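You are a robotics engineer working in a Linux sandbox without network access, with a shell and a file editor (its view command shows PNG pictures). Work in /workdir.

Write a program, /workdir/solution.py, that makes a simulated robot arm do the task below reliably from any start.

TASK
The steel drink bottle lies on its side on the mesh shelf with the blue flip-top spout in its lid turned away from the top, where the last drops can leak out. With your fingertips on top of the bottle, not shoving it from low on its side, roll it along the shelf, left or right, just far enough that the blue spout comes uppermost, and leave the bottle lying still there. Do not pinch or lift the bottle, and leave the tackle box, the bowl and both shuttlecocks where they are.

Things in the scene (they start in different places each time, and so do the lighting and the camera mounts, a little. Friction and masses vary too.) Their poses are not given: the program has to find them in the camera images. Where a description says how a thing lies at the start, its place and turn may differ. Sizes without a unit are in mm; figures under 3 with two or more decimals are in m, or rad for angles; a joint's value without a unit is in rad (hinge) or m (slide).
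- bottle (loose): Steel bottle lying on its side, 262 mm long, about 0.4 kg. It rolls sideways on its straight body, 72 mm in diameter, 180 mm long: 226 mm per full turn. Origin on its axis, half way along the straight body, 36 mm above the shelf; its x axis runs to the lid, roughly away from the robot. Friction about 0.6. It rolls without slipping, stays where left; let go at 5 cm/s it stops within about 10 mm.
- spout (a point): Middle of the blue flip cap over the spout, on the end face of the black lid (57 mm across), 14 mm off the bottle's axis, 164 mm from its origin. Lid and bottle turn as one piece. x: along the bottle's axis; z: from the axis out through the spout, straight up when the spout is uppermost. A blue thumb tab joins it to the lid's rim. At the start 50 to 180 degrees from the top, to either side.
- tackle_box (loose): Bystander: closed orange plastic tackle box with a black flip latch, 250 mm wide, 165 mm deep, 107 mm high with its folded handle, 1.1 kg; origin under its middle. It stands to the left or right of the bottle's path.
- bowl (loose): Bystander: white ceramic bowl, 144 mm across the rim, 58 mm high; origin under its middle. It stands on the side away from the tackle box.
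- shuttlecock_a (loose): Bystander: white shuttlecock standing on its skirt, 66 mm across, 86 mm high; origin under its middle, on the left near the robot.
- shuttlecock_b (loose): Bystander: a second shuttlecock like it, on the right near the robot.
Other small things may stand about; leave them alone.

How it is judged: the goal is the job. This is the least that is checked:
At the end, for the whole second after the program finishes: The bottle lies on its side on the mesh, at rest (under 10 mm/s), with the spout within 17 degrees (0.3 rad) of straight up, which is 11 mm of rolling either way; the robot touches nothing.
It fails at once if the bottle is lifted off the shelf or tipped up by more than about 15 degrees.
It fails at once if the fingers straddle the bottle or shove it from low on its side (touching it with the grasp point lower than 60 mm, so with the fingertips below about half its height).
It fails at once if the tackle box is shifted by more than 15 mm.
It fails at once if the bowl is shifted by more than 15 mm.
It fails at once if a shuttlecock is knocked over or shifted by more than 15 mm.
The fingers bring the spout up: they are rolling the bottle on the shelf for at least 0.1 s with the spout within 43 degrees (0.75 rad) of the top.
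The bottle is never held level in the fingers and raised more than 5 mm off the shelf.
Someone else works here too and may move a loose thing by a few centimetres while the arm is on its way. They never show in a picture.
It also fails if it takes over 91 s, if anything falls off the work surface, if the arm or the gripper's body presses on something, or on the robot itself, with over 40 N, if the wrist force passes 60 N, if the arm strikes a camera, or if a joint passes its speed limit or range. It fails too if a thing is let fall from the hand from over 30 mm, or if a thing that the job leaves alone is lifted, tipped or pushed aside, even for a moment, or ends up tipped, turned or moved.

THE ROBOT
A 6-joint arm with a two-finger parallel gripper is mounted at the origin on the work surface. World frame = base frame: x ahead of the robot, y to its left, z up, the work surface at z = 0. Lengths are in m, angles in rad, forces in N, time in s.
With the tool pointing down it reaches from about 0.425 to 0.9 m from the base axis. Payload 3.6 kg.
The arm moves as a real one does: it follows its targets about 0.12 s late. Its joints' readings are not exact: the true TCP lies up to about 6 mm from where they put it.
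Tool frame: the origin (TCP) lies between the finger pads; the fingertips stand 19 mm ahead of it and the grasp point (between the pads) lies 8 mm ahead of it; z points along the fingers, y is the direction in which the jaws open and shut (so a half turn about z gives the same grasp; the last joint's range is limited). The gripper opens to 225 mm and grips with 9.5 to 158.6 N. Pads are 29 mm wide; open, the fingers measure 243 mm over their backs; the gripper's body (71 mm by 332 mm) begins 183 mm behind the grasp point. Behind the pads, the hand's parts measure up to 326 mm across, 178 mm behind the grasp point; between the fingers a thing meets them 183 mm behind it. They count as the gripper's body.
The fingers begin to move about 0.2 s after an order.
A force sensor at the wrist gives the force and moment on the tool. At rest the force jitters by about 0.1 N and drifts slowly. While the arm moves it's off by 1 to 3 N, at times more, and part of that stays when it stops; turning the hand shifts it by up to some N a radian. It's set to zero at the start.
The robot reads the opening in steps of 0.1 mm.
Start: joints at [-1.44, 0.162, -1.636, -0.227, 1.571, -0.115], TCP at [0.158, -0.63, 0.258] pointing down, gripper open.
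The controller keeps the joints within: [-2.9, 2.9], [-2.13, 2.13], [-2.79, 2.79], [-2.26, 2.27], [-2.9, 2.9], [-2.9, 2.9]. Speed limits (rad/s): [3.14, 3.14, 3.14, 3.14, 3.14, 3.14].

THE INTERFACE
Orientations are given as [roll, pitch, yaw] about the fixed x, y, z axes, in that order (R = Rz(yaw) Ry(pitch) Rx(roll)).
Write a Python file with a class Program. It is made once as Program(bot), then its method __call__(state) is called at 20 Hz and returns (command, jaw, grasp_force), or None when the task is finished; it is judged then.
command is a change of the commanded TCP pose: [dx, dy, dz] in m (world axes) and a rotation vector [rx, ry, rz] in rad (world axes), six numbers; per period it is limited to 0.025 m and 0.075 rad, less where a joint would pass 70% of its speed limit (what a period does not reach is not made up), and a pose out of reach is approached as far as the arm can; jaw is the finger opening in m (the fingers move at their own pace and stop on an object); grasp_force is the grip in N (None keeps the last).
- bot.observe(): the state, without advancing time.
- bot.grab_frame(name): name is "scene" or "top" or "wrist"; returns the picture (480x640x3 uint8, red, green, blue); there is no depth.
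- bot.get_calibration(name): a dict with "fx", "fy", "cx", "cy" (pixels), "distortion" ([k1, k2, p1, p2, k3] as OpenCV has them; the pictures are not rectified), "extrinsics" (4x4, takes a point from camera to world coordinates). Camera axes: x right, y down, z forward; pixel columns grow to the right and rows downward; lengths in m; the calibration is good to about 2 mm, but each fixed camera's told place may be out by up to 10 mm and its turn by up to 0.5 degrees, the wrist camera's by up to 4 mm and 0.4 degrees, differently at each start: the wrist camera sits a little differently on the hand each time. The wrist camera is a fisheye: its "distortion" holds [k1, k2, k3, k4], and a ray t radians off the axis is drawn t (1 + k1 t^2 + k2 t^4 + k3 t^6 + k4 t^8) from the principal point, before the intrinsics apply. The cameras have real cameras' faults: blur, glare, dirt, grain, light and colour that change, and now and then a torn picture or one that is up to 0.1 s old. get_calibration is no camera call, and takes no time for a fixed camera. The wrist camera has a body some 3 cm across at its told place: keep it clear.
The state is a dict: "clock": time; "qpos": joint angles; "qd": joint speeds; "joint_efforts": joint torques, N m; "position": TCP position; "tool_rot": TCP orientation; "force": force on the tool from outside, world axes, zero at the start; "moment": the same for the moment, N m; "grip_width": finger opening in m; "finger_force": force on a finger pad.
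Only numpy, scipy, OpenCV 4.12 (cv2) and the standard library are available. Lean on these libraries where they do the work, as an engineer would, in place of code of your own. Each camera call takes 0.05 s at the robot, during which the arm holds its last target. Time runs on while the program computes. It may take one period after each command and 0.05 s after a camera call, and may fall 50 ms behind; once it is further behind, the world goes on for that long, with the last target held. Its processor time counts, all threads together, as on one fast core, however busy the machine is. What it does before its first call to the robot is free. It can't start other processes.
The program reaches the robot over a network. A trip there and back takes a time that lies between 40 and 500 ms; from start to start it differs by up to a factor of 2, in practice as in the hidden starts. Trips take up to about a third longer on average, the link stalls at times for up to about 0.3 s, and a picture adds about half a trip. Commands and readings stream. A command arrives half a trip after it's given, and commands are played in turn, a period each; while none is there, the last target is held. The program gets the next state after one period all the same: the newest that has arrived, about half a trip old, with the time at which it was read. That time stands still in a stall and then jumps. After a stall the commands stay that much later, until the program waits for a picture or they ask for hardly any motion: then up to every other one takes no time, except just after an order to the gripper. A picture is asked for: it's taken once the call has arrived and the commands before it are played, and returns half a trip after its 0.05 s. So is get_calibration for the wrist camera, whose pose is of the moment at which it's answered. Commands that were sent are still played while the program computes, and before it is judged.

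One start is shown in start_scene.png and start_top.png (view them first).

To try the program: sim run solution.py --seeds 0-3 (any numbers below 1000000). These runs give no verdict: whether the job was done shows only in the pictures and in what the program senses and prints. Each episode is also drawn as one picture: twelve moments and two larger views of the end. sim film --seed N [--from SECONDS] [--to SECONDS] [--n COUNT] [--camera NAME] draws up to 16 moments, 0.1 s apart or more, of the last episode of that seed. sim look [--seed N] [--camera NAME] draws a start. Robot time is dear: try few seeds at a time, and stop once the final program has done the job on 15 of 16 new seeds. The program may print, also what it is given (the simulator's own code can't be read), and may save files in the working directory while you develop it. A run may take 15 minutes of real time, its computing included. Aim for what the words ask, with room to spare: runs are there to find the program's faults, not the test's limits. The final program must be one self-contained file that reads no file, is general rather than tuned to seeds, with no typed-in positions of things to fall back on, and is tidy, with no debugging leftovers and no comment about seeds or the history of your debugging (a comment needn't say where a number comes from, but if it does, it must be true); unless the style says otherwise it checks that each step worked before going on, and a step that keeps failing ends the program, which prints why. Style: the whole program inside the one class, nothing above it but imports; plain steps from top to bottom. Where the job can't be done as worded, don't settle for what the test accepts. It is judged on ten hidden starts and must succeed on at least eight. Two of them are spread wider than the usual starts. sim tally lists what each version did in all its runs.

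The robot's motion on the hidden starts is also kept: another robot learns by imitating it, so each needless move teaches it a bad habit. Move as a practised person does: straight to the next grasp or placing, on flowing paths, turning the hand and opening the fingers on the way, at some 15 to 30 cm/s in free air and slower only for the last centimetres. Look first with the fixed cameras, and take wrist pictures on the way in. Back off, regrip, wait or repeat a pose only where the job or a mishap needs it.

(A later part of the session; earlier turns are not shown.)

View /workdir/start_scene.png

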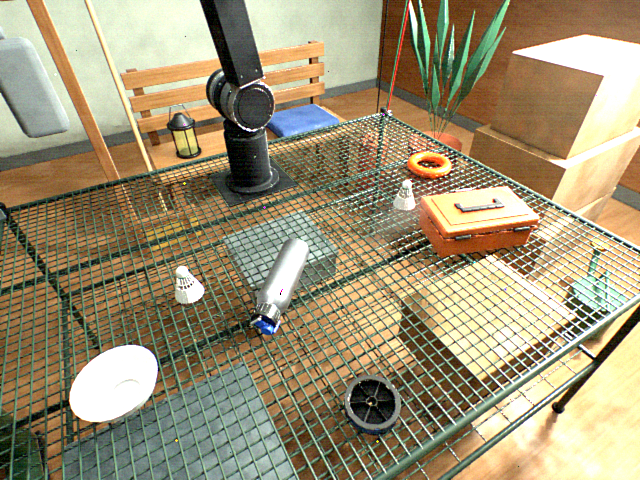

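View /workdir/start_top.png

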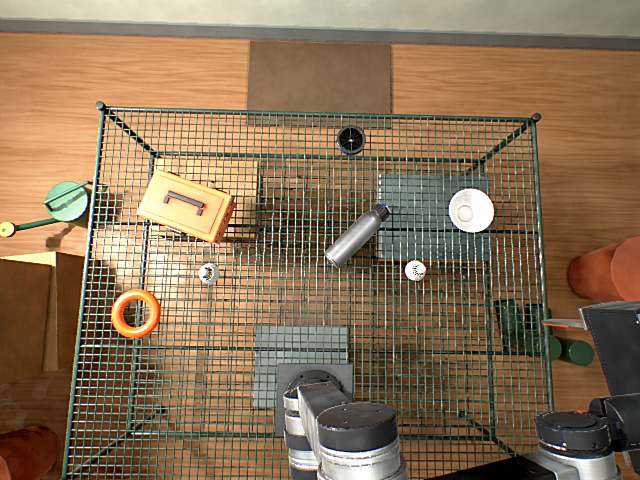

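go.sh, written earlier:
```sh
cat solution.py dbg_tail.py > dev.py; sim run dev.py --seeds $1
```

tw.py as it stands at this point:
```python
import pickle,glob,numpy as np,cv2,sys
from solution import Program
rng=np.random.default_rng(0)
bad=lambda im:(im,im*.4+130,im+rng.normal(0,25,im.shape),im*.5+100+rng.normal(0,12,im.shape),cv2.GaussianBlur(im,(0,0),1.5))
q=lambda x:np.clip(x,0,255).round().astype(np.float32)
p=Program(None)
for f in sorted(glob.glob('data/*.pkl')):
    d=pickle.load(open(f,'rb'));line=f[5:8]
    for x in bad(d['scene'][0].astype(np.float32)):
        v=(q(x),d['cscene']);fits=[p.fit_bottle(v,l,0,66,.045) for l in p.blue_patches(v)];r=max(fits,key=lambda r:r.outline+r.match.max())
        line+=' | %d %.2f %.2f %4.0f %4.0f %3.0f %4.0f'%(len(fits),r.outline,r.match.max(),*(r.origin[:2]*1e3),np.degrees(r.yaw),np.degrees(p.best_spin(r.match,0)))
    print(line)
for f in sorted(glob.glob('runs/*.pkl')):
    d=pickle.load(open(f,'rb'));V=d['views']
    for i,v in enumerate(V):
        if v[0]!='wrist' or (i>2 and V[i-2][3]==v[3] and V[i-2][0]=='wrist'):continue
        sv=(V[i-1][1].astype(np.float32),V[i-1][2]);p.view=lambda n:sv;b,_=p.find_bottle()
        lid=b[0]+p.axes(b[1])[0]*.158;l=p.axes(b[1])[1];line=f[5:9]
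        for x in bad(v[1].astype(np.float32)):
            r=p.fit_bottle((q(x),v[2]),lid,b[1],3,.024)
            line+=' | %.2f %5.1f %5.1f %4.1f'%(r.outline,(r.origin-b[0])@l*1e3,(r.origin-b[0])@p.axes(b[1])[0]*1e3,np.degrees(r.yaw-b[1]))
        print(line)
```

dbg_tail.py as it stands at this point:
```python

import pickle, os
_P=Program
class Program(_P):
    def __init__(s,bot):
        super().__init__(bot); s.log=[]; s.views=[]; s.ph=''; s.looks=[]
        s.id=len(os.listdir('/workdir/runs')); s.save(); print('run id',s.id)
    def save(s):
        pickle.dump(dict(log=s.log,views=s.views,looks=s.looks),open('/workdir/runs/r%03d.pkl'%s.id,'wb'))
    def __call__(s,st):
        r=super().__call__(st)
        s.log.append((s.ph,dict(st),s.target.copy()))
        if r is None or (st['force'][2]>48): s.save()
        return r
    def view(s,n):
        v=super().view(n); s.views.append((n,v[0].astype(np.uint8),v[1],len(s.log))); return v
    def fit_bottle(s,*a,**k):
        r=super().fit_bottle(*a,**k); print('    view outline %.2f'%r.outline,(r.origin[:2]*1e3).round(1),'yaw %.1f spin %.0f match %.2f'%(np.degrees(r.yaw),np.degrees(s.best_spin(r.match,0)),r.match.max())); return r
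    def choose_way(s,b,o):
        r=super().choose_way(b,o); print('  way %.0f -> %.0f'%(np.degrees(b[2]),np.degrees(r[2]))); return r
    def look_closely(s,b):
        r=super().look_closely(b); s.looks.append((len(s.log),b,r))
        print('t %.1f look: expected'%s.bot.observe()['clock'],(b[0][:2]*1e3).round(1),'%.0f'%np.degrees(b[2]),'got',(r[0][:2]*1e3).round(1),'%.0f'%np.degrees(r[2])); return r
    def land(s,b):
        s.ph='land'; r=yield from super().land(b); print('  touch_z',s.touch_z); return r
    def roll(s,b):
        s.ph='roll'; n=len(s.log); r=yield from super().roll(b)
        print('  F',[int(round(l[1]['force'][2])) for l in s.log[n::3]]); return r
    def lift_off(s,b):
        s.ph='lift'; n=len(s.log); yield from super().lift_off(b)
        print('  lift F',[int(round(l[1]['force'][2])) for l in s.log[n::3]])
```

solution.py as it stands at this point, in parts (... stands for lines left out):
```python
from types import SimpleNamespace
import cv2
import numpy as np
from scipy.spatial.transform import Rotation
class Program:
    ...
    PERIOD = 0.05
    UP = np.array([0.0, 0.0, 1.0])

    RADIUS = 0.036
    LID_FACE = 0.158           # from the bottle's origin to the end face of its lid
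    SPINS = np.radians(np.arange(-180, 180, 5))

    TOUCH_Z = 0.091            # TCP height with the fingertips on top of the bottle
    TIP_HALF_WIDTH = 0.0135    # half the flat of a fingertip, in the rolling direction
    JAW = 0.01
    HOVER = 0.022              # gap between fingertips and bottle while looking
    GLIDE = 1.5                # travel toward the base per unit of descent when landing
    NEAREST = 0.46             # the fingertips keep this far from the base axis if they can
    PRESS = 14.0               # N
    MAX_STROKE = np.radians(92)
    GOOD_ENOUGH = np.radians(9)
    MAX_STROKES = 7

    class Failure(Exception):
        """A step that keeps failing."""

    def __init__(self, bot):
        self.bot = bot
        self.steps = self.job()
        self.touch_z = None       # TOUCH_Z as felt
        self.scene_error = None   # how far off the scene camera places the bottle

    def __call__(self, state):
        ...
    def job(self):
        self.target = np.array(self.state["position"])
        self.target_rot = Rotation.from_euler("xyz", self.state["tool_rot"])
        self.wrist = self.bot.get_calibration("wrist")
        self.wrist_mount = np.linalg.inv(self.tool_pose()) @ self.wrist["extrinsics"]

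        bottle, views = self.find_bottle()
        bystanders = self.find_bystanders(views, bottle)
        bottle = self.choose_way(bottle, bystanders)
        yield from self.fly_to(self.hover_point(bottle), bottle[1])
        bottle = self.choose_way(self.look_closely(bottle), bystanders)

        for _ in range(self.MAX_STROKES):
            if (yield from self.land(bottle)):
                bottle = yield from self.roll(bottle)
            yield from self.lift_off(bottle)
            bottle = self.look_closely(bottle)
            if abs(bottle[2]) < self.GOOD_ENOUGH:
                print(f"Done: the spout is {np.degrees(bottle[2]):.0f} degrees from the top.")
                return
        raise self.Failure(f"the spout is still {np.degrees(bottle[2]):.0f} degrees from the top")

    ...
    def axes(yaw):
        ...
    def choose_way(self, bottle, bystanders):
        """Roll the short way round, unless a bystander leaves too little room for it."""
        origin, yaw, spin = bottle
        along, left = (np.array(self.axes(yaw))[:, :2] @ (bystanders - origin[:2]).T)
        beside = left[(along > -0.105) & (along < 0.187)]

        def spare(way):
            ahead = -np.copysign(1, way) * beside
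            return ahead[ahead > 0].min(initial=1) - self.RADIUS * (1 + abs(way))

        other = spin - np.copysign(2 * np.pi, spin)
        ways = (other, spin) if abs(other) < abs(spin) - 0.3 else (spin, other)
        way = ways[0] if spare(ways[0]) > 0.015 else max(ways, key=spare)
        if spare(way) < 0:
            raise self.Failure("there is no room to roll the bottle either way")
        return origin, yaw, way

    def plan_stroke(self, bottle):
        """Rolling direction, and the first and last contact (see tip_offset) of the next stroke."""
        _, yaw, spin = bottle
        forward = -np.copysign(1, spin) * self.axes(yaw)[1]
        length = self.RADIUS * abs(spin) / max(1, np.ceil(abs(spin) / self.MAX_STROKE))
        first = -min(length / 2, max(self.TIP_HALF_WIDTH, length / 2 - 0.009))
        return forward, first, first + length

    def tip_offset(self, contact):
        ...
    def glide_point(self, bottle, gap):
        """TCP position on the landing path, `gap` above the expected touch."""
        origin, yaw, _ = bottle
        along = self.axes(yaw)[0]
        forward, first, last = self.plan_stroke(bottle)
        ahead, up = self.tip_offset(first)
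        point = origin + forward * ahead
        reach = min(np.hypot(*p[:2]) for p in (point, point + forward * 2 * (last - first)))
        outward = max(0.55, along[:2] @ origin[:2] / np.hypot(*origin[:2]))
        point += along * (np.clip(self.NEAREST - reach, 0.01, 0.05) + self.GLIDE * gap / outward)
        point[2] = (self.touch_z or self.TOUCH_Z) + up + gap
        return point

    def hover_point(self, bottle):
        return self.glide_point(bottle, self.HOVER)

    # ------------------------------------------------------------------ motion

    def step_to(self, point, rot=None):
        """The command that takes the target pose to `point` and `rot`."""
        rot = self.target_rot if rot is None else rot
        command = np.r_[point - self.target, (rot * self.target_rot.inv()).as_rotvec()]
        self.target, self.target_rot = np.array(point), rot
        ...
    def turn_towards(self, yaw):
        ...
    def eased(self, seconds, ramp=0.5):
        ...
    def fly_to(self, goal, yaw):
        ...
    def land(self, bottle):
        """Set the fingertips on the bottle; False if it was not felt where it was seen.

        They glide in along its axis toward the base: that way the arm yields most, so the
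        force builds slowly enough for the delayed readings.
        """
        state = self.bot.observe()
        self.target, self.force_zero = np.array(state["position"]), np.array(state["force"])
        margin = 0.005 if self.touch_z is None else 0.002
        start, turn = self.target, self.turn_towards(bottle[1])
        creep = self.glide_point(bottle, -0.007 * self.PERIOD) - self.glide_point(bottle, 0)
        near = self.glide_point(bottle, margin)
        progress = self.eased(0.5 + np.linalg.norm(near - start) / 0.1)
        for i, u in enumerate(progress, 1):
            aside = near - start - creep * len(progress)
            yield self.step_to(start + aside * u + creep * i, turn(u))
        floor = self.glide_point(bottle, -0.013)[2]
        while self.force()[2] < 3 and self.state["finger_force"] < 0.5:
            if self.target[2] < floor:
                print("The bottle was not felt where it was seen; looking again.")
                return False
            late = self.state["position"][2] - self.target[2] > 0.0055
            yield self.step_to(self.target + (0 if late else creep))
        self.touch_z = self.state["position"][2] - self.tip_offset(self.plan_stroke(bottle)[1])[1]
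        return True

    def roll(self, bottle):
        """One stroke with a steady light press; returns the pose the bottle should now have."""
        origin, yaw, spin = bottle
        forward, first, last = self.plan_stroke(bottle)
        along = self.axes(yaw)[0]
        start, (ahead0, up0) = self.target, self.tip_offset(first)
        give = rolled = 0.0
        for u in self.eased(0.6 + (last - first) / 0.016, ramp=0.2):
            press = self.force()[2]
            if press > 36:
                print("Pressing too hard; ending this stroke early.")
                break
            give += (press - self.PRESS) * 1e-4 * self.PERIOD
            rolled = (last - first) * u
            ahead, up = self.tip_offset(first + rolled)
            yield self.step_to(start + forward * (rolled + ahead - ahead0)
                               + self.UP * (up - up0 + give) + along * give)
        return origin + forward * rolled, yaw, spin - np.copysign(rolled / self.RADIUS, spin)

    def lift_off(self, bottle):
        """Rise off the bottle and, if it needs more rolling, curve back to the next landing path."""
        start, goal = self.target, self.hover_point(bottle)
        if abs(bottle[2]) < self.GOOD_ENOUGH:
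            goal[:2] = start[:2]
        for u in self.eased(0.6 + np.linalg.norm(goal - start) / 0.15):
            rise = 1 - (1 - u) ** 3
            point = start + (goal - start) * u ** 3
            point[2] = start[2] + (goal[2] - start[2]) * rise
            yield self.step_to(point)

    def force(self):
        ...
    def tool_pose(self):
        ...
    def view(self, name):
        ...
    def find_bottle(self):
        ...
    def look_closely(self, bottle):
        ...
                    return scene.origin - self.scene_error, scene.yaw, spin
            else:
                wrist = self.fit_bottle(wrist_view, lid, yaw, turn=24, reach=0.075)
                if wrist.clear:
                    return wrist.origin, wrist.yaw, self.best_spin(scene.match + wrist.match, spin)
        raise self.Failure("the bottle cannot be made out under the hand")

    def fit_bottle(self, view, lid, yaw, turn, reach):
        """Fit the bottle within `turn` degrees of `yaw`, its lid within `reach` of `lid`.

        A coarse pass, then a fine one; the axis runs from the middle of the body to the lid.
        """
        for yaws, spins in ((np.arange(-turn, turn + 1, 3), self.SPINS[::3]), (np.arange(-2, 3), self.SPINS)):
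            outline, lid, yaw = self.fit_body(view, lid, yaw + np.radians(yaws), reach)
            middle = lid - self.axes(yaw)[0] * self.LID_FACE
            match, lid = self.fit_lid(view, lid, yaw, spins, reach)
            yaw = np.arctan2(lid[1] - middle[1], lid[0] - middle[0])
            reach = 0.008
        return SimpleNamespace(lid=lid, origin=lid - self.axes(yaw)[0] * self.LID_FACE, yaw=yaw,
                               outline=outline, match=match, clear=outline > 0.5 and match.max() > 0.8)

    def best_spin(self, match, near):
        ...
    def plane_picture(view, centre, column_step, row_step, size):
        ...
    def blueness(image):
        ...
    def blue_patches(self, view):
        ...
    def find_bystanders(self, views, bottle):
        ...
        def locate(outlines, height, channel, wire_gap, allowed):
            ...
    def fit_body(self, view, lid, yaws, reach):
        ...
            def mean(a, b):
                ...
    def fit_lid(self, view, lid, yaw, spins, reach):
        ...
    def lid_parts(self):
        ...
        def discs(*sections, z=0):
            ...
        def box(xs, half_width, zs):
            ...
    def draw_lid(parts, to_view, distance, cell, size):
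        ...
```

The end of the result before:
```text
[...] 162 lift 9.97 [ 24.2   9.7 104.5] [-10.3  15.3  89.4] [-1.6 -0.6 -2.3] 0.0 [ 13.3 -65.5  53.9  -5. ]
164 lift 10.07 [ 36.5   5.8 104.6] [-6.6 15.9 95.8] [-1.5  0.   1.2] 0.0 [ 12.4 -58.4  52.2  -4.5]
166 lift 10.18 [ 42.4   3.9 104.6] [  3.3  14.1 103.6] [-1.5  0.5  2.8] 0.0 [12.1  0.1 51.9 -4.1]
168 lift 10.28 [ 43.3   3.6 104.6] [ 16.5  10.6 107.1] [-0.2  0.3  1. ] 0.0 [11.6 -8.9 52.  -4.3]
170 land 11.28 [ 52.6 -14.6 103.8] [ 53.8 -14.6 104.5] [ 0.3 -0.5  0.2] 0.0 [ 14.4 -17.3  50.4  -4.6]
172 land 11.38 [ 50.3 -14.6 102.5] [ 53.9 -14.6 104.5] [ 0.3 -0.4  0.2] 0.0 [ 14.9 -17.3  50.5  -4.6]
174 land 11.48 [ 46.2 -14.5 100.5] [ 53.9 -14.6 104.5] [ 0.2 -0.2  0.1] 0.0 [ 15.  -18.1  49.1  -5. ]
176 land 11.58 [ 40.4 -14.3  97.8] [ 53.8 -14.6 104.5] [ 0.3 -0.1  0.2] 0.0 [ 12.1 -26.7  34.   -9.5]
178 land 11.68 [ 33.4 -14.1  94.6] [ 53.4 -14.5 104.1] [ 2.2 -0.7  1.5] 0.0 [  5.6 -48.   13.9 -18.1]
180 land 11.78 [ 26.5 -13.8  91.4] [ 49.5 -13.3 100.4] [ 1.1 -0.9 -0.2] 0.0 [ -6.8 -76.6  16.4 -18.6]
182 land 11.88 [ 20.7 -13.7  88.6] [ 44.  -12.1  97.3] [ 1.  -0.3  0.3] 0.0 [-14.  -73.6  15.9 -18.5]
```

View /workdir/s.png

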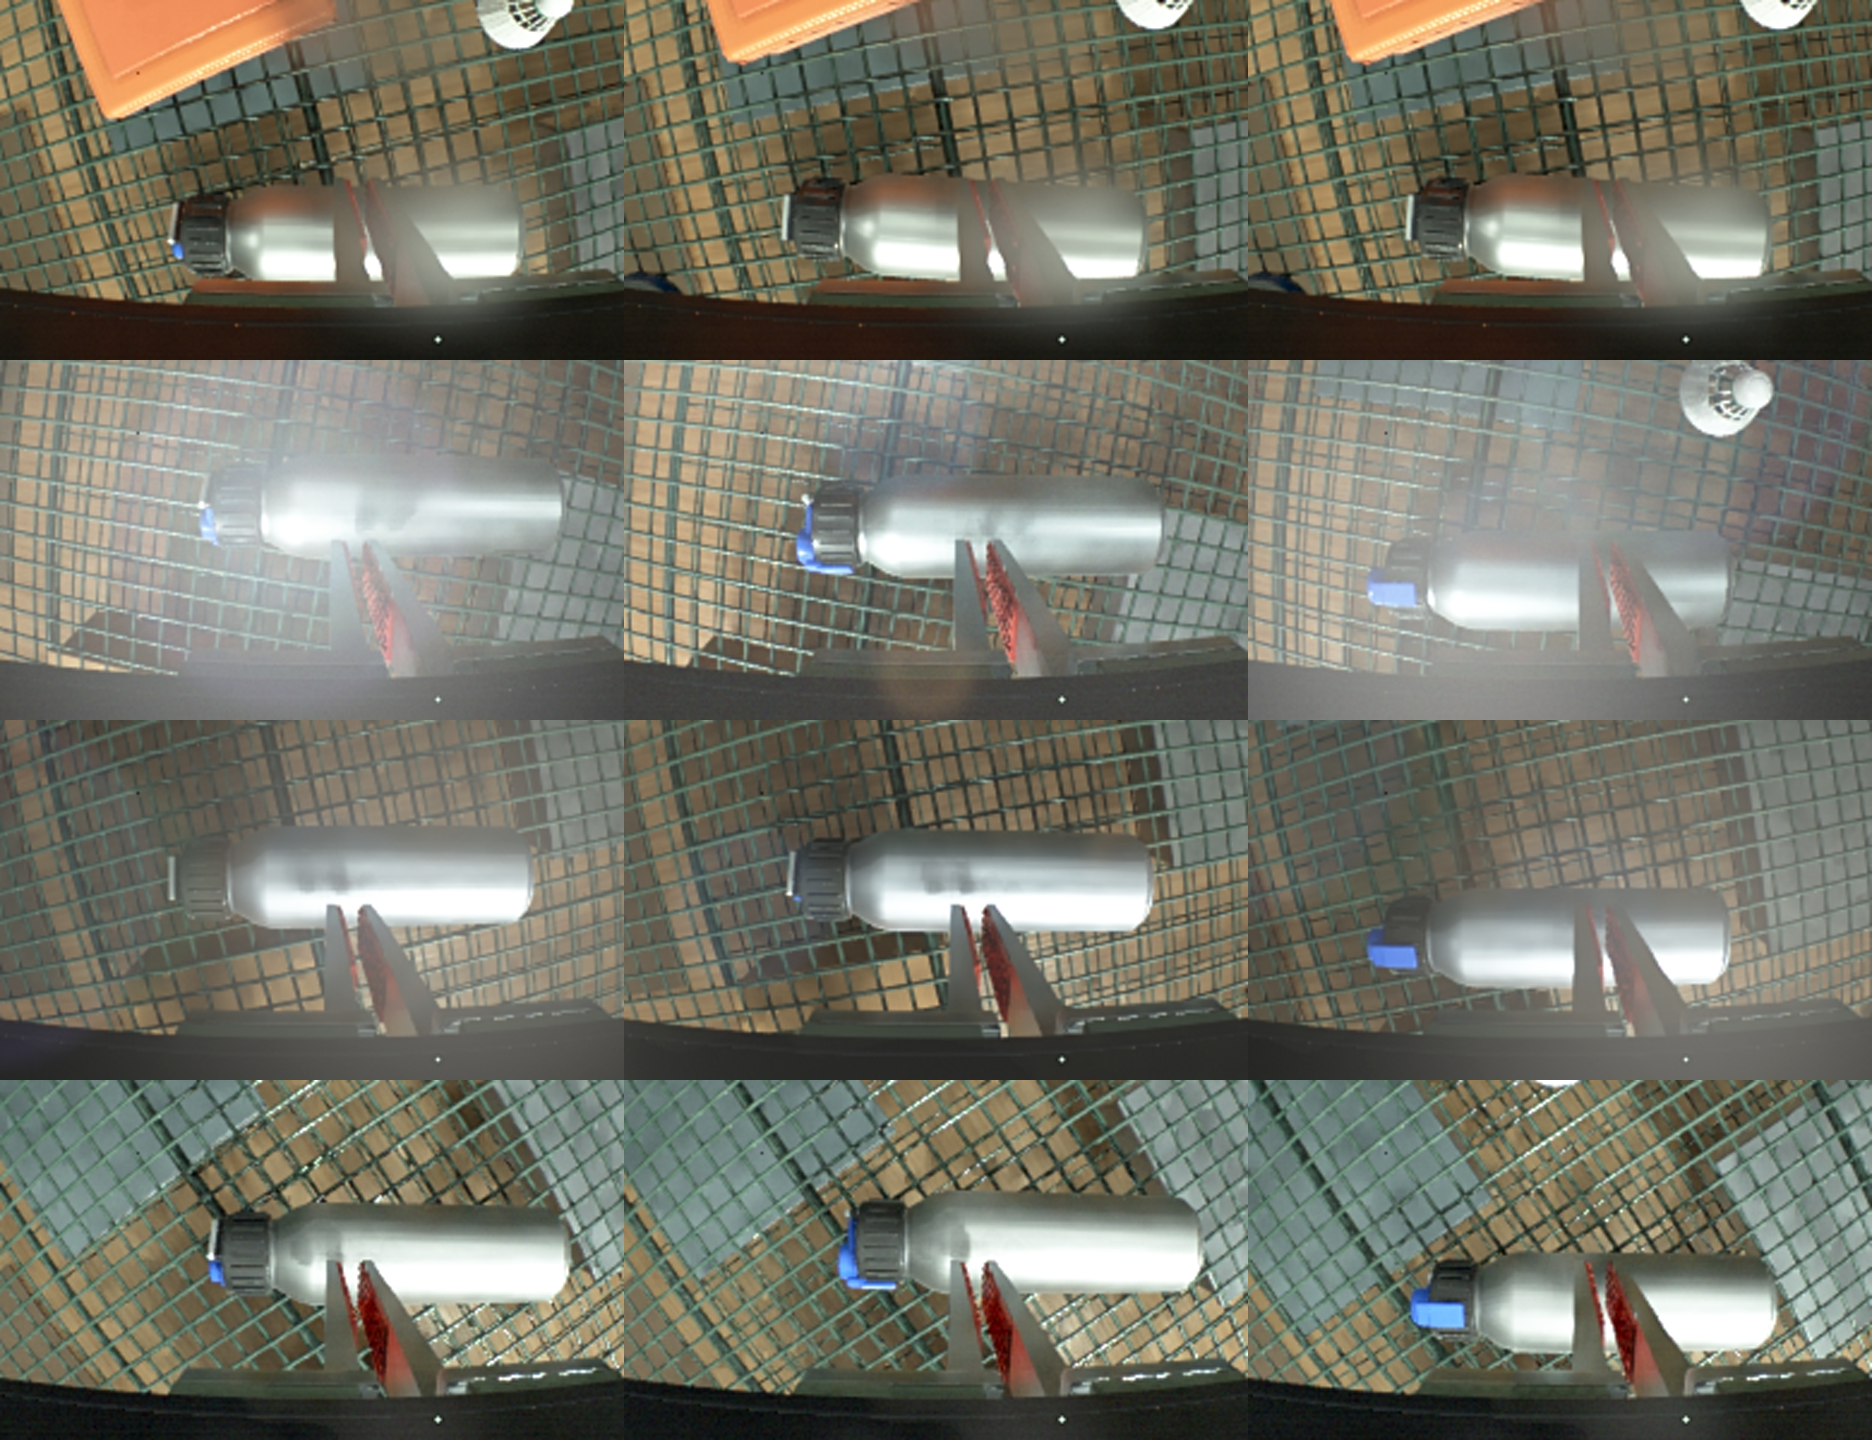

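```bash
cd /workdir; python3 - <<'E'
import pickle,glob,numpy as np
for f in sorted(glob.glob('runs/*.pkl')):
    L=pickle.load(open(f,'rb'))['log'];o=[]
    for i in range(1,len(L)):
        if L[i][0]=='roll' and L[i-1][0]!='roll':
            p0=L[i][1]['position'];j=i;m=0
            while j<len(L) and L[j][0]=='roll' and np.linalg.norm((L[j][1]['position']-p0)[:2])<.01: m=max(m,p0[2]-L[j][1]['position'][2]);j+=1
            o.append(round(m*1e3,2))
    print(f,o)
s=open('solution.py').read()
def rep(a,b):
    global s
    assert s.count(a)==1,a
    s=s.replace(a,b)
def between(a,b,new):
    global s
    i=s.index(a);j=s.index(b,i);s=s[:i]+new+s[j:]
between("    TIP_HALF_WIDTH","    GLIDE",'''    TIP_HALF_WIDTH = 0.0155    # from the middle of a fingertip to where its edge takes over
    JAW = 0.01
    HOVER = 0.022              # gap between fingertips and bottle between strokes
''')
rep("PRESS = 14.0 ","PRESS = 10.0 ")
rep("np.radians(92)","np.radians(82)")
rep("        self.touch_z = None       #","        self.lead = 0.012         # the fingertips land this far behind the top, on their flat\n        self.touch_z = None       #")
between("        bottle = self.choose_way(bottle, bystanders)","        for _ in range(self.MAX_S",'''        yield from self.fly_to(self.look_point(bottle, 0.012), bottle[1])
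        bottle = yield from self.look_closely(bottle)
        bottle = self.choose_way(bottle, bystanders)

''')
rep("            bottle = self.look_closely(bottle)","            bottle = yield from self.look_closely(bottle)")
rep("-min(length / 2, max(self.TIP_HALF_WIDTH, length / 2 - 0.009))","-min(length / 2, self.lead)")
rep('''        ahead, up = self.tip_offset(first)
        point = origin + forward * ahead
''','''        point = origin + forward * first
''')
rep("+ up + gap","+ gap")
between("    def hover_point","    # ------------------------------------------------------------------ motion",'''    def look_point(self, bottle, aside):
        """A TCP position `aside` left of the bottle, so the hand does not hide it from its camera."""
        point, left = self.glide_point(bottle, 0.035), self.axes(bottle[1])[1]
        return point + left * (aside - (point - bottle[0]) @ left)

''')
rep(''' - self.tip_offset(self.plan_stroke(bottle)[1])[1]''','')
between("        start, (ahead0, up0)","        return origin + forward * rolled",'''        start, touch = self.target, self.state["position"]
        give = rolled = 0.0
        for u in self.eased(0.6 + (last - first) / 0.017, ramp=0.2):
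            # The flat of the tips stays at the height of the touch; their edge sinks lower.
            moved = self.state["position"] - touch
            if moved @ forward < 0.008 and moved[2] < -0.0006:
                print("The fingertips landed on their edge; setting them down again.")
                self.lead, self.touch_z = self.lead - 0.006, None
                break
            excess = self.force()[2] - self.PRESS
            if excess > 24:
                print("Pressing too hard; ending this stroke early.")
                break
            give += 1e-4 * excess * self.PERIOD
            relief = (self.UP + along) * (give + 4e-5 * max(0, excess))
            rolled = (last - first) * u
            ahead, up = self.tip_offset(first + rolled)
            yield self.step_to(start + forward * (rolled + ahead - first) + self.UP * up + relief)
''')
rep("self.target, self.hover_point(bottle)","self.target, self.glide_point(bottle, self.HOVER)")
between("        origin, yaw, spin = bottle\n        lid = origin","    def fit_bottle",'''        origin, yaw, spin = bottle
        along, left = self.axes(yaw)
        lid = origin + along * self.LID_FACE
        for attempt in range(5):
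            scene = self.fit_bottle(self.view("scene"), lid, yaw, turn=24, reach=0.075)
            if not scene.clear:
                wrist = self.fit_bottle(self.view("wrist"), lid, yaw, turn=24, reach=0.075)
                if wrist.clear:
                    return wrist.origin, wrist.yaw, self.best_spin(scene.match + wrist.match, spin)
                continue
            if (scene.origin - self.target) @ left < 0.025:
                wrist = self.fit_bottle(self.view("wrist"), scene.lid, scene.yaw, turn=3, reach=0.024)
                if wrist.outline > 0.4 and abs(wrist.yaw - scene.yaw) < np.radians(5):
                    self.scene_error = scene.origin - wrist.origin
                    return (wrist.origin, (scene.yaw + wrist.yaw) / 2,
                            self.best_spin(scene.match + 0.5 * wrist.match, spin))
            spin = self.best_spin(scene.match, spin)
            if self.scene_error is not None:
                return scene.origin - self.scene_error, scene.yaw, spin
            better = self.look_point((scene.origin, scene.yaw, spin), 0.02 + 0.015 * attempt)
            yield from self.fly_to(better, scene.yaw)
        raise self.Failure("the bottle cannot be made out under the hand")

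''')
open('solution.py','w').write(s)
s=open('dbg_tail.py').read()
rep("r=super().look_closely(b)","r=yield from super().look_closely(b)")
open('dbg_tail.py','w').write(s)
E
for s in 52 31 32; do sh go.sh $s; done
```

```text
runs/r000.pkl [np.float64(0.14), np.float64(0.11)]
runs/r001.pkl [np.float64(0.2), np.float64(0.22)]
runs/r002.pkl []
runs/r003.pkl [np.float64(0.31)]
runs/r004.pkl []
runs/r005.pkl [np.float64(1.16), np.float64(1.18), np.float64(0.23), np.float64(0.26)]
runs/r006.pkl [np.float64(0.2), np.float64(0.19)]
runs/r007.pkl [np.float64(0.06), np.float64(0.21)]
runs/r008.pkl [np.float64(1.97), np.float64(2.41)]
runs/r009.pkl [np.float64(0.13), np.float64(0.11)]
seed 52: ran (25.47 s, 0.96 s of it while the program computed)
  peaks (forces smoothed over 0.04 s; joint_speed as a share of its limit): {'wrist_N': 24.54, 'joint_speed': 0.22}
  printed:
    run id 10
        view outline 2.01 [472.3 139.9] yaw -12.5 spin 168 match 1.16
        view outline 2.04 [472. 139.] yaw -12.1 spin 168 match 1.16
        view outline 1.26 [472.7 140.6] yaw -10.3 spin 158 match 0.30
    t 5.8 look: expected [472.3 139.9] 168 got [472.7 140.6] 167
      way 167 -> 167
      touch_z 0.09135264584574752
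      F [1, 6, 8, 9, 9, 9, 11, 12, 13, 14, 15, 15, 16, 18, 18, 18, 19, 19]
      lift F [20, 19, 14, 0, -1, -2, 2]
        view outline 1.44 [465.9 107.3] yaw -13.0 spin 110 match 1.08
        view outline 1.16 [462.7 108.6] yaw -11.5 spin 115 match 1.18
    t 12.4 look: expected [465.9 106.2] 112 got [462.7 108.6] 114
      touch_z 0.09129960569543148
      F [3, 7, 9, 9, 9, 10, 11, 11, 10, 11, 10, 10, 10, 11, 11, 11, 14, 15, 17]
      lift F [17, 16, 14, 0, -1, 1, 1]
        view outline 1.37 [457.7  74.1] yaw -12.8 spin 58 match 1.12
        view outline 1.10 [455.9  74.4] yaw -11.4 spin 64 match 1.22
    t 18.6 look: expected [455.1  73.7] 57 got [455.9  74.4] 59
      touch_z 0.0913734978167472
      F [2, 7, 10, 9, 10, 10, 11, 11, 11, 11, 12, 12, 12, 12, 13, 13, 15, 16, 18]
      lift F [6, 6, 5, -2, 0, 1]
        view outline 1.83 [450.3  38.4] yaw -13.1 spin -1 match 1.10
    t 24.1 look: expected [448.1  38.1] 0 got [448.5  38.7] -1
    Done: the spout is -1 degrees from the top.
seed 52 drawn, picture: /workdir/pics/film_33_52.png
1 run
seed 31: ran (27.74 s, 1.07 s of it while the program computed)
  peaks (forces smoothed over 0.04 s; joint_speed as a share of its limit): {'wrist_N': 14.3, 'joint_speed': 0.21}; upsets: ['bottle was moved 18 mm at 3.3 s']
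  printed:
    run id 11
        view outline 1.63 [ 497.8 -189.7] yaw -14.3 spin 128 match 1.19
        view outline 1.10 [ 496.9 -171. ] yaw -14.1 spin 129 match 1.17
        view outline 0.79 [ 500.5 -162.3] yaw -14.3 spin 133 match 1.13
    t 5.0 look: expected [ 497.8 -189.7] 128 got [ 500.5 -162.3] 132
      way 132 -> -228
      touch_z 0.0915411374649733
      F [2, 6, 9, 9, 9, 10, 9, 10, 11, 10, 11, 11, 11, 12, 11, 8, 4, 2, 0, 3, 5, 6, 5]
      lift F [5, 5, 5, 6, -3, 1, 2]
        view outline 1.52 [ 509.7 -125.7] yaw -14.2 spin -150 match 1.26
        view outline 0.79 [ 513.4 -117.3] yaw -14.8 spin -161 match 1.20
    t 12.5 look: expected [ 512.2 -116. ] -152 got [ 513.4 -117.3] -154
      touch_z 0.09153884891528512
      F [1, 6, 9, 9, 9, 9, 9, 8, 8, 9, 8, 7, 7, 6, 7, 4, 11, 7, 7, 7, 7, 7, 7, 7]
      lift F [7, 7, 7, 4, -1, 1, -2, 1]
        view outline 1.37 [521.4 -79.6] yaw -15.0 spin -78 match 1.16
        view outline 0.94 [523.6 -71.9] yaw -14.5 spin -89 match 1.17
    t 19.4 look: expected [525.5 -70.4] -77 got [523.6 -71.9] -81
      touch_z 0.09156521792189445
      F [1, 6, 9, 10, 9, 9, 9, 9, 9, 8, 9, 10, 12, 13, 14, 12, 10, 3, 5, 7, 8, 9, 8, 8, 8]
      lift F [8, 8, 7, -2, 0, 1]
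        view outline 1.79 [534.1 -31.2] yaw -14.2 spin 2 match 1.17
        view outline 1.11 [533.8 -23.1] yaw -14.8 spin 5 match 1.19
    t 26.4 look: expected [536.6 -22.5] 0 got [533.8 -23.1] 3
    Done: the spout is 3 degrees from the top.
seed 31 drawn, picture: /workdir/pics/film_34_31.png
1 run
seed 32: ran (20.05 s, 0.86 s of it while the program computed)
  peaks (forces smoothed over 0.04 s; joint_speed as a share of its limit): {'wrist_N': 21.64, 'joint_speed': 0.26}
  printed:
    run id 12
        view outline 1.69 [409.  -66.9] yaw -34.4 spin 128 match 1.06
        view outline 1.18 [408.5 -70.2] yaw -33.5 spin 129 match 1.06
        view outline 1.60 [421.9 -63.8] yaw -33.9 spin 132 match 1.12
    t 5.1 look: expected [409.  -66.9] 128 got [421.9 -63.8] 130
      way 130 -> 130
      touch_z 0.09142517789941915
      F [2, 7, 10, 11, 11, 10, 11, 13, 15, 16, 16, 17, 16, 7, 10, 12, 12, 13, 5, 6, 8]
      lift F [8, 8, 8, 3, -2, 1, 2]
        view outline 1.17 [ 385.6 -101.9] yaw -33.4 spin 70 match 1.10
        view outline 1.44 [399.7 -97. ] yaw -34.0 spin 71 match 1.17
    t 12.2 look: expected [399.1 -97.9] 65 got [399.7 -97. ] 70
      touch_z 0.09140003265599145
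      F [2, 7, 10, 11, 11, 11, 13, 14, 16, 16, 16, 16, 16, 17, 5, 6, 9, 12, 7, 8, 8, 8]
      lift F [8, 7, 7, 3, 0, 1]
        view outline 1.66 [ 360.1 -134.7] yaw -34.3 spin 1 match 1.12
        view outline 0.86 [ 375.5 -131.3] yaw -33.8 spin -1 match 1.20
    t 18.6 look: expected [ 375.3 -133.6] 0 got [ 375.5 -131.3] 1
    Done: the spout is 1 degrees from the top.
seed 32 drawn, picture: /workdir/pics/film_35_32.png
1 run
```

```bash
cd /workdir; sed -i 's/spare(ways\[0\]) > 0.015/spare(ways[0]) > 0.022/' solution.py; sed -n 1,290p solution.py; awk 'length>110' solution.py
```

```text
from types import SimpleNamespace

import cv2
import numpy as np
from scipy.spatial.transform import Rotation


class Program:
    """Roll the bottle under the fingertips until its spout is uppermost.

    A bottle pose is (origin, yaw, spin). Spin is the spout's angle from the top, positive
    toward the bottle's left, so it grows as the bottle rolls to the left. It is rolled to zero,
    and exceeds half a turn where the short way round is blocked.
    """

    PERIOD = 0.05
    UP = np.array([0.0, 0.0, 1.0])

    RADIUS = 0.036
    LID_FACE = 0.158           # from the bottle's origin to the end face of its lid
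    SPINS = np.radians(np.arange(-180, 180, 5))

    TOUCH_Z = 0.091            # TCP height with the fingertips on top of the bottle
    TIP_HALF_WIDTH = 0.0155    # from the middle of a fingertip to where its edge takes over
    JAW = 0.01
    HOVER = 0.022              # gap between fingertips and bottle between strokes
    GLIDE = 1.5                # travel toward the base per unit of descent when landing
    NEAREST = 0.46             # the fingertips keep this far from the base axis if they can
    PRESS = 10.0               # N
    MAX_STROKE = np.radians(82)
    GOOD_ENOUGH = np.radians(9)
    MAX_STROKES = 7

    class Failure(Exception):
        """A step that keeps failing."""

    def __init__(self, bot):
        self.bot = bot
        self.steps = self.job()
        self.lead = 0.012         # the fingertips land this far behind the top, on their flat
        self.touch_z = None       # TOUCH_Z as felt
        self.scene_error = None   # how far off the scene camera places the bottle

    def __call__(self, state):
        self.state = state
        try:
            command = next(self.steps, None)
        except self.Failure as why:
            print(f"Giving up: {why}")
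            return None
        return None if command is None else (command, self.JAW, 20.0)

    # ------------------------------------------------------------------ the job

    def job(self):
        self.target = np.array(self.state["position"])
        self.target_rot = Rotation.from_euler("xyz", self.state["tool_rot"])
        self.wrist = self.bot.get_calibration("wrist")
        self.wrist_mount = np.linalg.inv(self.tool_pose()) @ self.wrist["extrinsics"]

        bottle, views = self.find_bottle()
        bystanders = self.find_bystanders(views, bottle)
        yield from self.fly_to(self.look_point(bottle, 0.012), bottle[1])
        bottle = yield from self.look_closely(bottle)
        bottle = self.choose_way(bottle, bystanders)

        for _ in range(self.MAX_STROKES):
            if (yield from self.land(bottle)):
                bottle = yield from self.roll(bottle)
            yield from self.lift_off(bottle)
            bottle = yield from self.look_closely(bottle)
            if abs(bottle[2]) < self.GOOD_ENOUGH:
                print(f"Done: the spout is {np.degrees(bottle[2]):.0f} degrees from the top.")
                return
        raise self.Failure(f"the spout is still {np.degrees(bottle[2]):.0f} degrees from the top")

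    # ------------------------------------------------------------------ stroke geometry

    @staticmethod
    def axes(yaw):
        """Unit vectors along the bottle toward its lid, and to its left."""
        return np.array([np.cos(yaw), np.sin(yaw), 0]), np.array([-np.sin(yaw), np.cos(yaw), 0])

    def choose_way(self, bottle, bystanders):
        """Roll the short way round, unless a bystander leaves too little room for it."""
        origin, yaw, spin = bottle
        along, left = (np.array(self.axes(yaw))[:, :2] @ (bystanders - origin[:2]).T)
        beside = left[(along > -0.105) & (along < 0.187)]

        def spare(way):
            ahead = -np.copysign(1, way) * beside
            return ahead[ahead > 0].min(initial=1) - self.RADIUS * (1 + abs(way))

        other = spin - np.copysign(2 * np.pi, spin)
        ways = (other, spin) if abs(other) < abs(spin) - 0.3 else (spin, other)
        way = ways[0] if spare(ways[0]) > 0.022 else max(ways, key=spare)
        if spare(way) < 0:
            raise self.Failure("there is no room to roll the bottle either way")
        return origin, yaw, way

    def plan_stroke(self, bottle):
        """Rolling direction, and the first and last contact (see tip_offset) of the next stroke."""
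        _, yaw, spin = bottle
        forward = -np.copysign(1, spin) * self.axes(yaw)[1]
        length = self.RADIUS * abs(spin) / max(1, np.ceil(abs(spin) / self.MAX_STROKE))
        first = -min(length / 2, self.lead)
        return forward, first, first + length

    def tip_offset(self, contact):
        """The fingertips' offset (forward, up) from the top of the bottle.

        `contact` grows with the distance rolled and is zero with the tips centred on top. The
        bottle rolls along their flat, and beyond it their edge rides round with its surface.
        """
        flat = np.clip(contact, -self.TIP_HALF_WIDTH, self.TIP_HALF_WIDTH)
        angle = (contact - flat) / self.RADIUS
        return flat + self.RADIUS * np.sin(angle), self.RADIUS * (np.cos(angle) - 1)

    def glide_point(self, bottle, gap):
        """TCP position on the landing path, `gap` above the expected touch."""
        origin, yaw, _ = bottle
        along = self.axes(yaw)[0]
        forward, first, last = self.plan_stroke(bottle)
        point = origin + forward * first
        reach = min(np.hypot(*p[:2]) for p in (point, point + forward * 2 * (last - first)))
        outward = max(0.55, along[:2] @ origin[:2] / np.hypot(*origin[:2]))
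        point += along * (np.clip(self.NEAREST - reach, 0.01, 0.05) + self.GLIDE * gap / outward)
        point[2] = (self.touch_z or self.TOUCH_Z) + gap
        return point

    def look_point(self, bottle, aside):
        """A TCP position `aside` left of the bottle, so the hand does not hide it from its camera."""
        point, left = self.glide_point(bottle, 0.035), self.axes(bottle[1])[1]
        return point + left * (aside - (point - bottle[0]) @ left)

    # ------------------------------------------------------------------ motion

    def step_to(self, point, rot=None):
        """The command that takes the target pose to `point` and `rot`."""
        rot = self.target_rot if rot is None else rot
        command = np.r_[point - self.target, (rot * self.target_rot.inv()).as_rotvec()]
        self.target, self.target_rot = np.array(point), rot
        return command

    def turn_towards(self, yaw):
        """A function of 0..1 that turns the hand until its jaws open along the bottle."""
        start = self.target_rot
        goal = Rotation.from_euler("xyz", [np.pi, 0, yaw - np.pi / 2])
        turn = (goal * start.inv()).as_rotvec()
        return lambda u: Rotation.from_rotvec(turn * u) * start

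    def eased(self, seconds, ramp=0.5):
        """Progress 0..1, one value a period, with smooth ramps over the share `ramp` at both ends."""
        n = max(4, int(np.ceil(seconds / self.PERIOD)))
        t = (np.arange(n) + 0.5) / n
        speed = np.sin(np.pi / 2 * np.minimum(1, np.minimum(t, 1 - t) / ramp)) ** 2
        return np.cumsum(speed) / speed.sum()

    def fly_to(self, goal, yaw):
        """Swing round the base, staying high over the other things until near the bottle."""
        start, turn = self.target, self.turn_towards(yaw)
        a, b = (np.array([np.hypot(*p[:2]), np.arctan2(p[1], p[0])]) for p in (start, goal))
        for u in self.eased(0.8 + np.linalg.norm(goal - start) / 0.27, ramp=0.27):
            reach, bearing = a + (b - a) * u
            z = start[2] + (goal[2] - start[2]) * u ** 4
            yield self.step_to(np.array([reach * np.cos(bearing), reach * np.sin(bearing), z]), turn(u))

    def land(self, bottle):
        """Set the fingertips on the bottle; False if it was not felt where it was seen.

        They glide in along its axis toward the base: that way the arm yields most, so the
        force builds slowly enough for the delayed readings.
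        """
        state = self.bot.observe()
        self.target, self.force_zero = np.array(state["position"]), np.array(state["force"])
        margin = 0.005 if self.touch_z is None else 0.002
        start, turn = self.target, self.turn_towards(bottle[1])
        creep = self.glide_point(bottle, -0.007 * self.PERIOD) - self.glide_point(bottle, 0)
        near = self.glide_point(bottle, margin)
        progress = self.eased(0.5 + np.linalg.norm(near - start) / 0.1)
        for i, u in enumerate(progress, 1):
            aside = near - start - creep * len(progress)
            yield self.step_to(start + aside * u + creep * i, turn(u))
        floor = self.glide_point(bottle, -0.013)[2]
        while self.force()[2] < 3 and self.state["finger_force"] < 0.5:
            if self.target[2] < floor:
                print("The bottle was not felt where it was seen; looking again.")
                return False
            late = self.state["position"][2] - self.target[2] > 0.0055
            yield self.step_to(self.target + (0 if late else creep))
        self.touch_z = self.state["position"][2]
        return True

    def roll(self, bottle):
        """One stroke with a steady light press; returns the pose the bottle should now have."""
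        origin, yaw, spin = bottle
        forward, first, last = self.plan_stroke(bottle)
        along = self.axes(yaw)[0]
        start, touch = self.target, self.state["position"]
        give = rolled = 0.0
        for u in self.eased(0.6 + (last - first) / 0.017, ramp=0.2):
            # The flat of the tips stays at the height of the touch; their edge sinks lower.
            moved = self.state["position"] - touch
            if moved @ forward < 0.008 and moved[2] < -0.0006:
                print("The fingertips landed on their edge; setting them down again.")
                self.lead, self.touch_z = self.lead - 0.006, None
                break
            excess = self.force()[2] - self.PRESS
            if excess > 24:
                print("Pressing too hard; ending this stroke early.")
                break
            give += 1e-4 * excess * self.PERIOD
            relief = (self.UP + along) * (give + 4e-5 * max(0, excess))
            rolled = (last - first) * u
            ahead, up = self.tip_offset(first + rolled)
            yield self.step_to(start + forward * (rolled + ahead - first) + self.UP * up + relief)
        return origin + forward * rolled, yaw, spin - np.copysign(rolled / self.RADIUS, spin)

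    def lift_off(self, bottle):
        """Rise off the bottle and, if it needs more rolling, curve back to the next landing path."""
        start, goal = self.target, self.glide_point(bottle, self.HOVER)
        if abs(bottle[2]) < self.GOOD_ENOUGH:
            goal[:2] = start[:2]
        for u in self.eased(0.6 + np.linalg.norm(goal - start) / 0.15):
            rise = 1 - (1 - u) ** 3
            point = start + (goal - start) * u ** 3
            point[2] = start[2] + (goal[2] - start[2]) * rise
            yield self.step_to(point)

    def force(self):
        return self.state["force"] - self.force_zero

    def tool_pose(self):
        state = self.bot.observe()
        pose = np.eye(4)
        pose[:3, :3] = Rotation.from_euler("xyz", state["tool_rot"]).as_matrix()
        pose[:3, 3] = state["position"]
        return pose

    # ------------------------------------------------------------------ looking

    def view(self, name):
        """A picture and the calibration that goes with it."""
        image = self.bot.grab_frame(name).astype(np.float32)
        if name == "wrist":
            return image, dict(self.wrist, extrinsics=self.tool_pose() @ self.wrist_mount)
        return image, self.bot.get_calibration(name)

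    def find_bottle(self):
        """Search the shelf with the fixed cameras for a blue patch with a bottle behind it."""
        for _ in range(3):
            views = [self.view("scene"), self.view("top")]
            for view in views:
                fits = [self.fit_bottle(view, lid, 0, turn=66, reach=0.045) for lid in self.blue_patches(view)]
                fits = [fit for fit in fits if fit.clear]
                if fits:
                    fit = max(fits, key=lambda fit: fit.outline + fit.match.max())
                    return (fit.origin, fit.yaw, self.best_spin(fit.match, 0)), views
        raise self.Failure("the fixed cameras do not show the bottle")

    def look_closely(self, bottle):
        """Measure the bottle afresh, as it may have been moved or have slipped.

        The wrist camera tells best where it is under the hand, the scene camera how it is spun.
        """
        origin, yaw, spin = bottle
        along, left = self.axes(yaw)
        lid = origin + along * self.LID_FACE
        for attempt in range(5):
            scene = self.fit_bottle(self.view("scene"), lid, yaw, turn=24, reach=0.075)
            if not scene.clear:
                wrist = self.fit_bottle(self.view("wrist"), lid, yaw, turn=24, reach=0.075)
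                if wrist.clear:
                    return wrist.origin, wrist.yaw, self.best_spin(scene.match + wrist.match, spin)
                continue
            if (scene.origin - self.target) @ left < 0.025:
                wrist = self.fit_bottle(self.view("wrist"), scene.lid, scene.yaw, turn=3, reach=0.024)
                if wrist.outline > 0.4 and abs(wrist.yaw - scene.yaw) < np.radians(5):
                    self.scene_error = scene.origin - wrist.origin
                    return (wrist.origin, (scene.yaw + wrist.yaw) / 2,
                            self.best_spin(scene.match + 0.5 * wrist.match, spin))
            spin = self.best_spin(scene.match, spin)
            if self.scene_error is not None:
                return scene.origin - self.scene_error, scene.yaw, spin
            better = self.look_point((scene.origin, scene.yaw, spin), 0.02 + 0.015 * attempt)
            yield from self.fly_to(better, scene.yaw)
        raise self.Failure("the bottle cannot be made out under the hand")

    def fit_bottle(self, view, lid, yaw, turn, reach):
        """Fit the bottle within `turn` degrees of `yaw`, its lid within `reach` of `lid`.
                fits = [self.fit_bottle(view, lid, 0, turn=66, reach=0.045) for lid in self.blue_patches(view)]
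```

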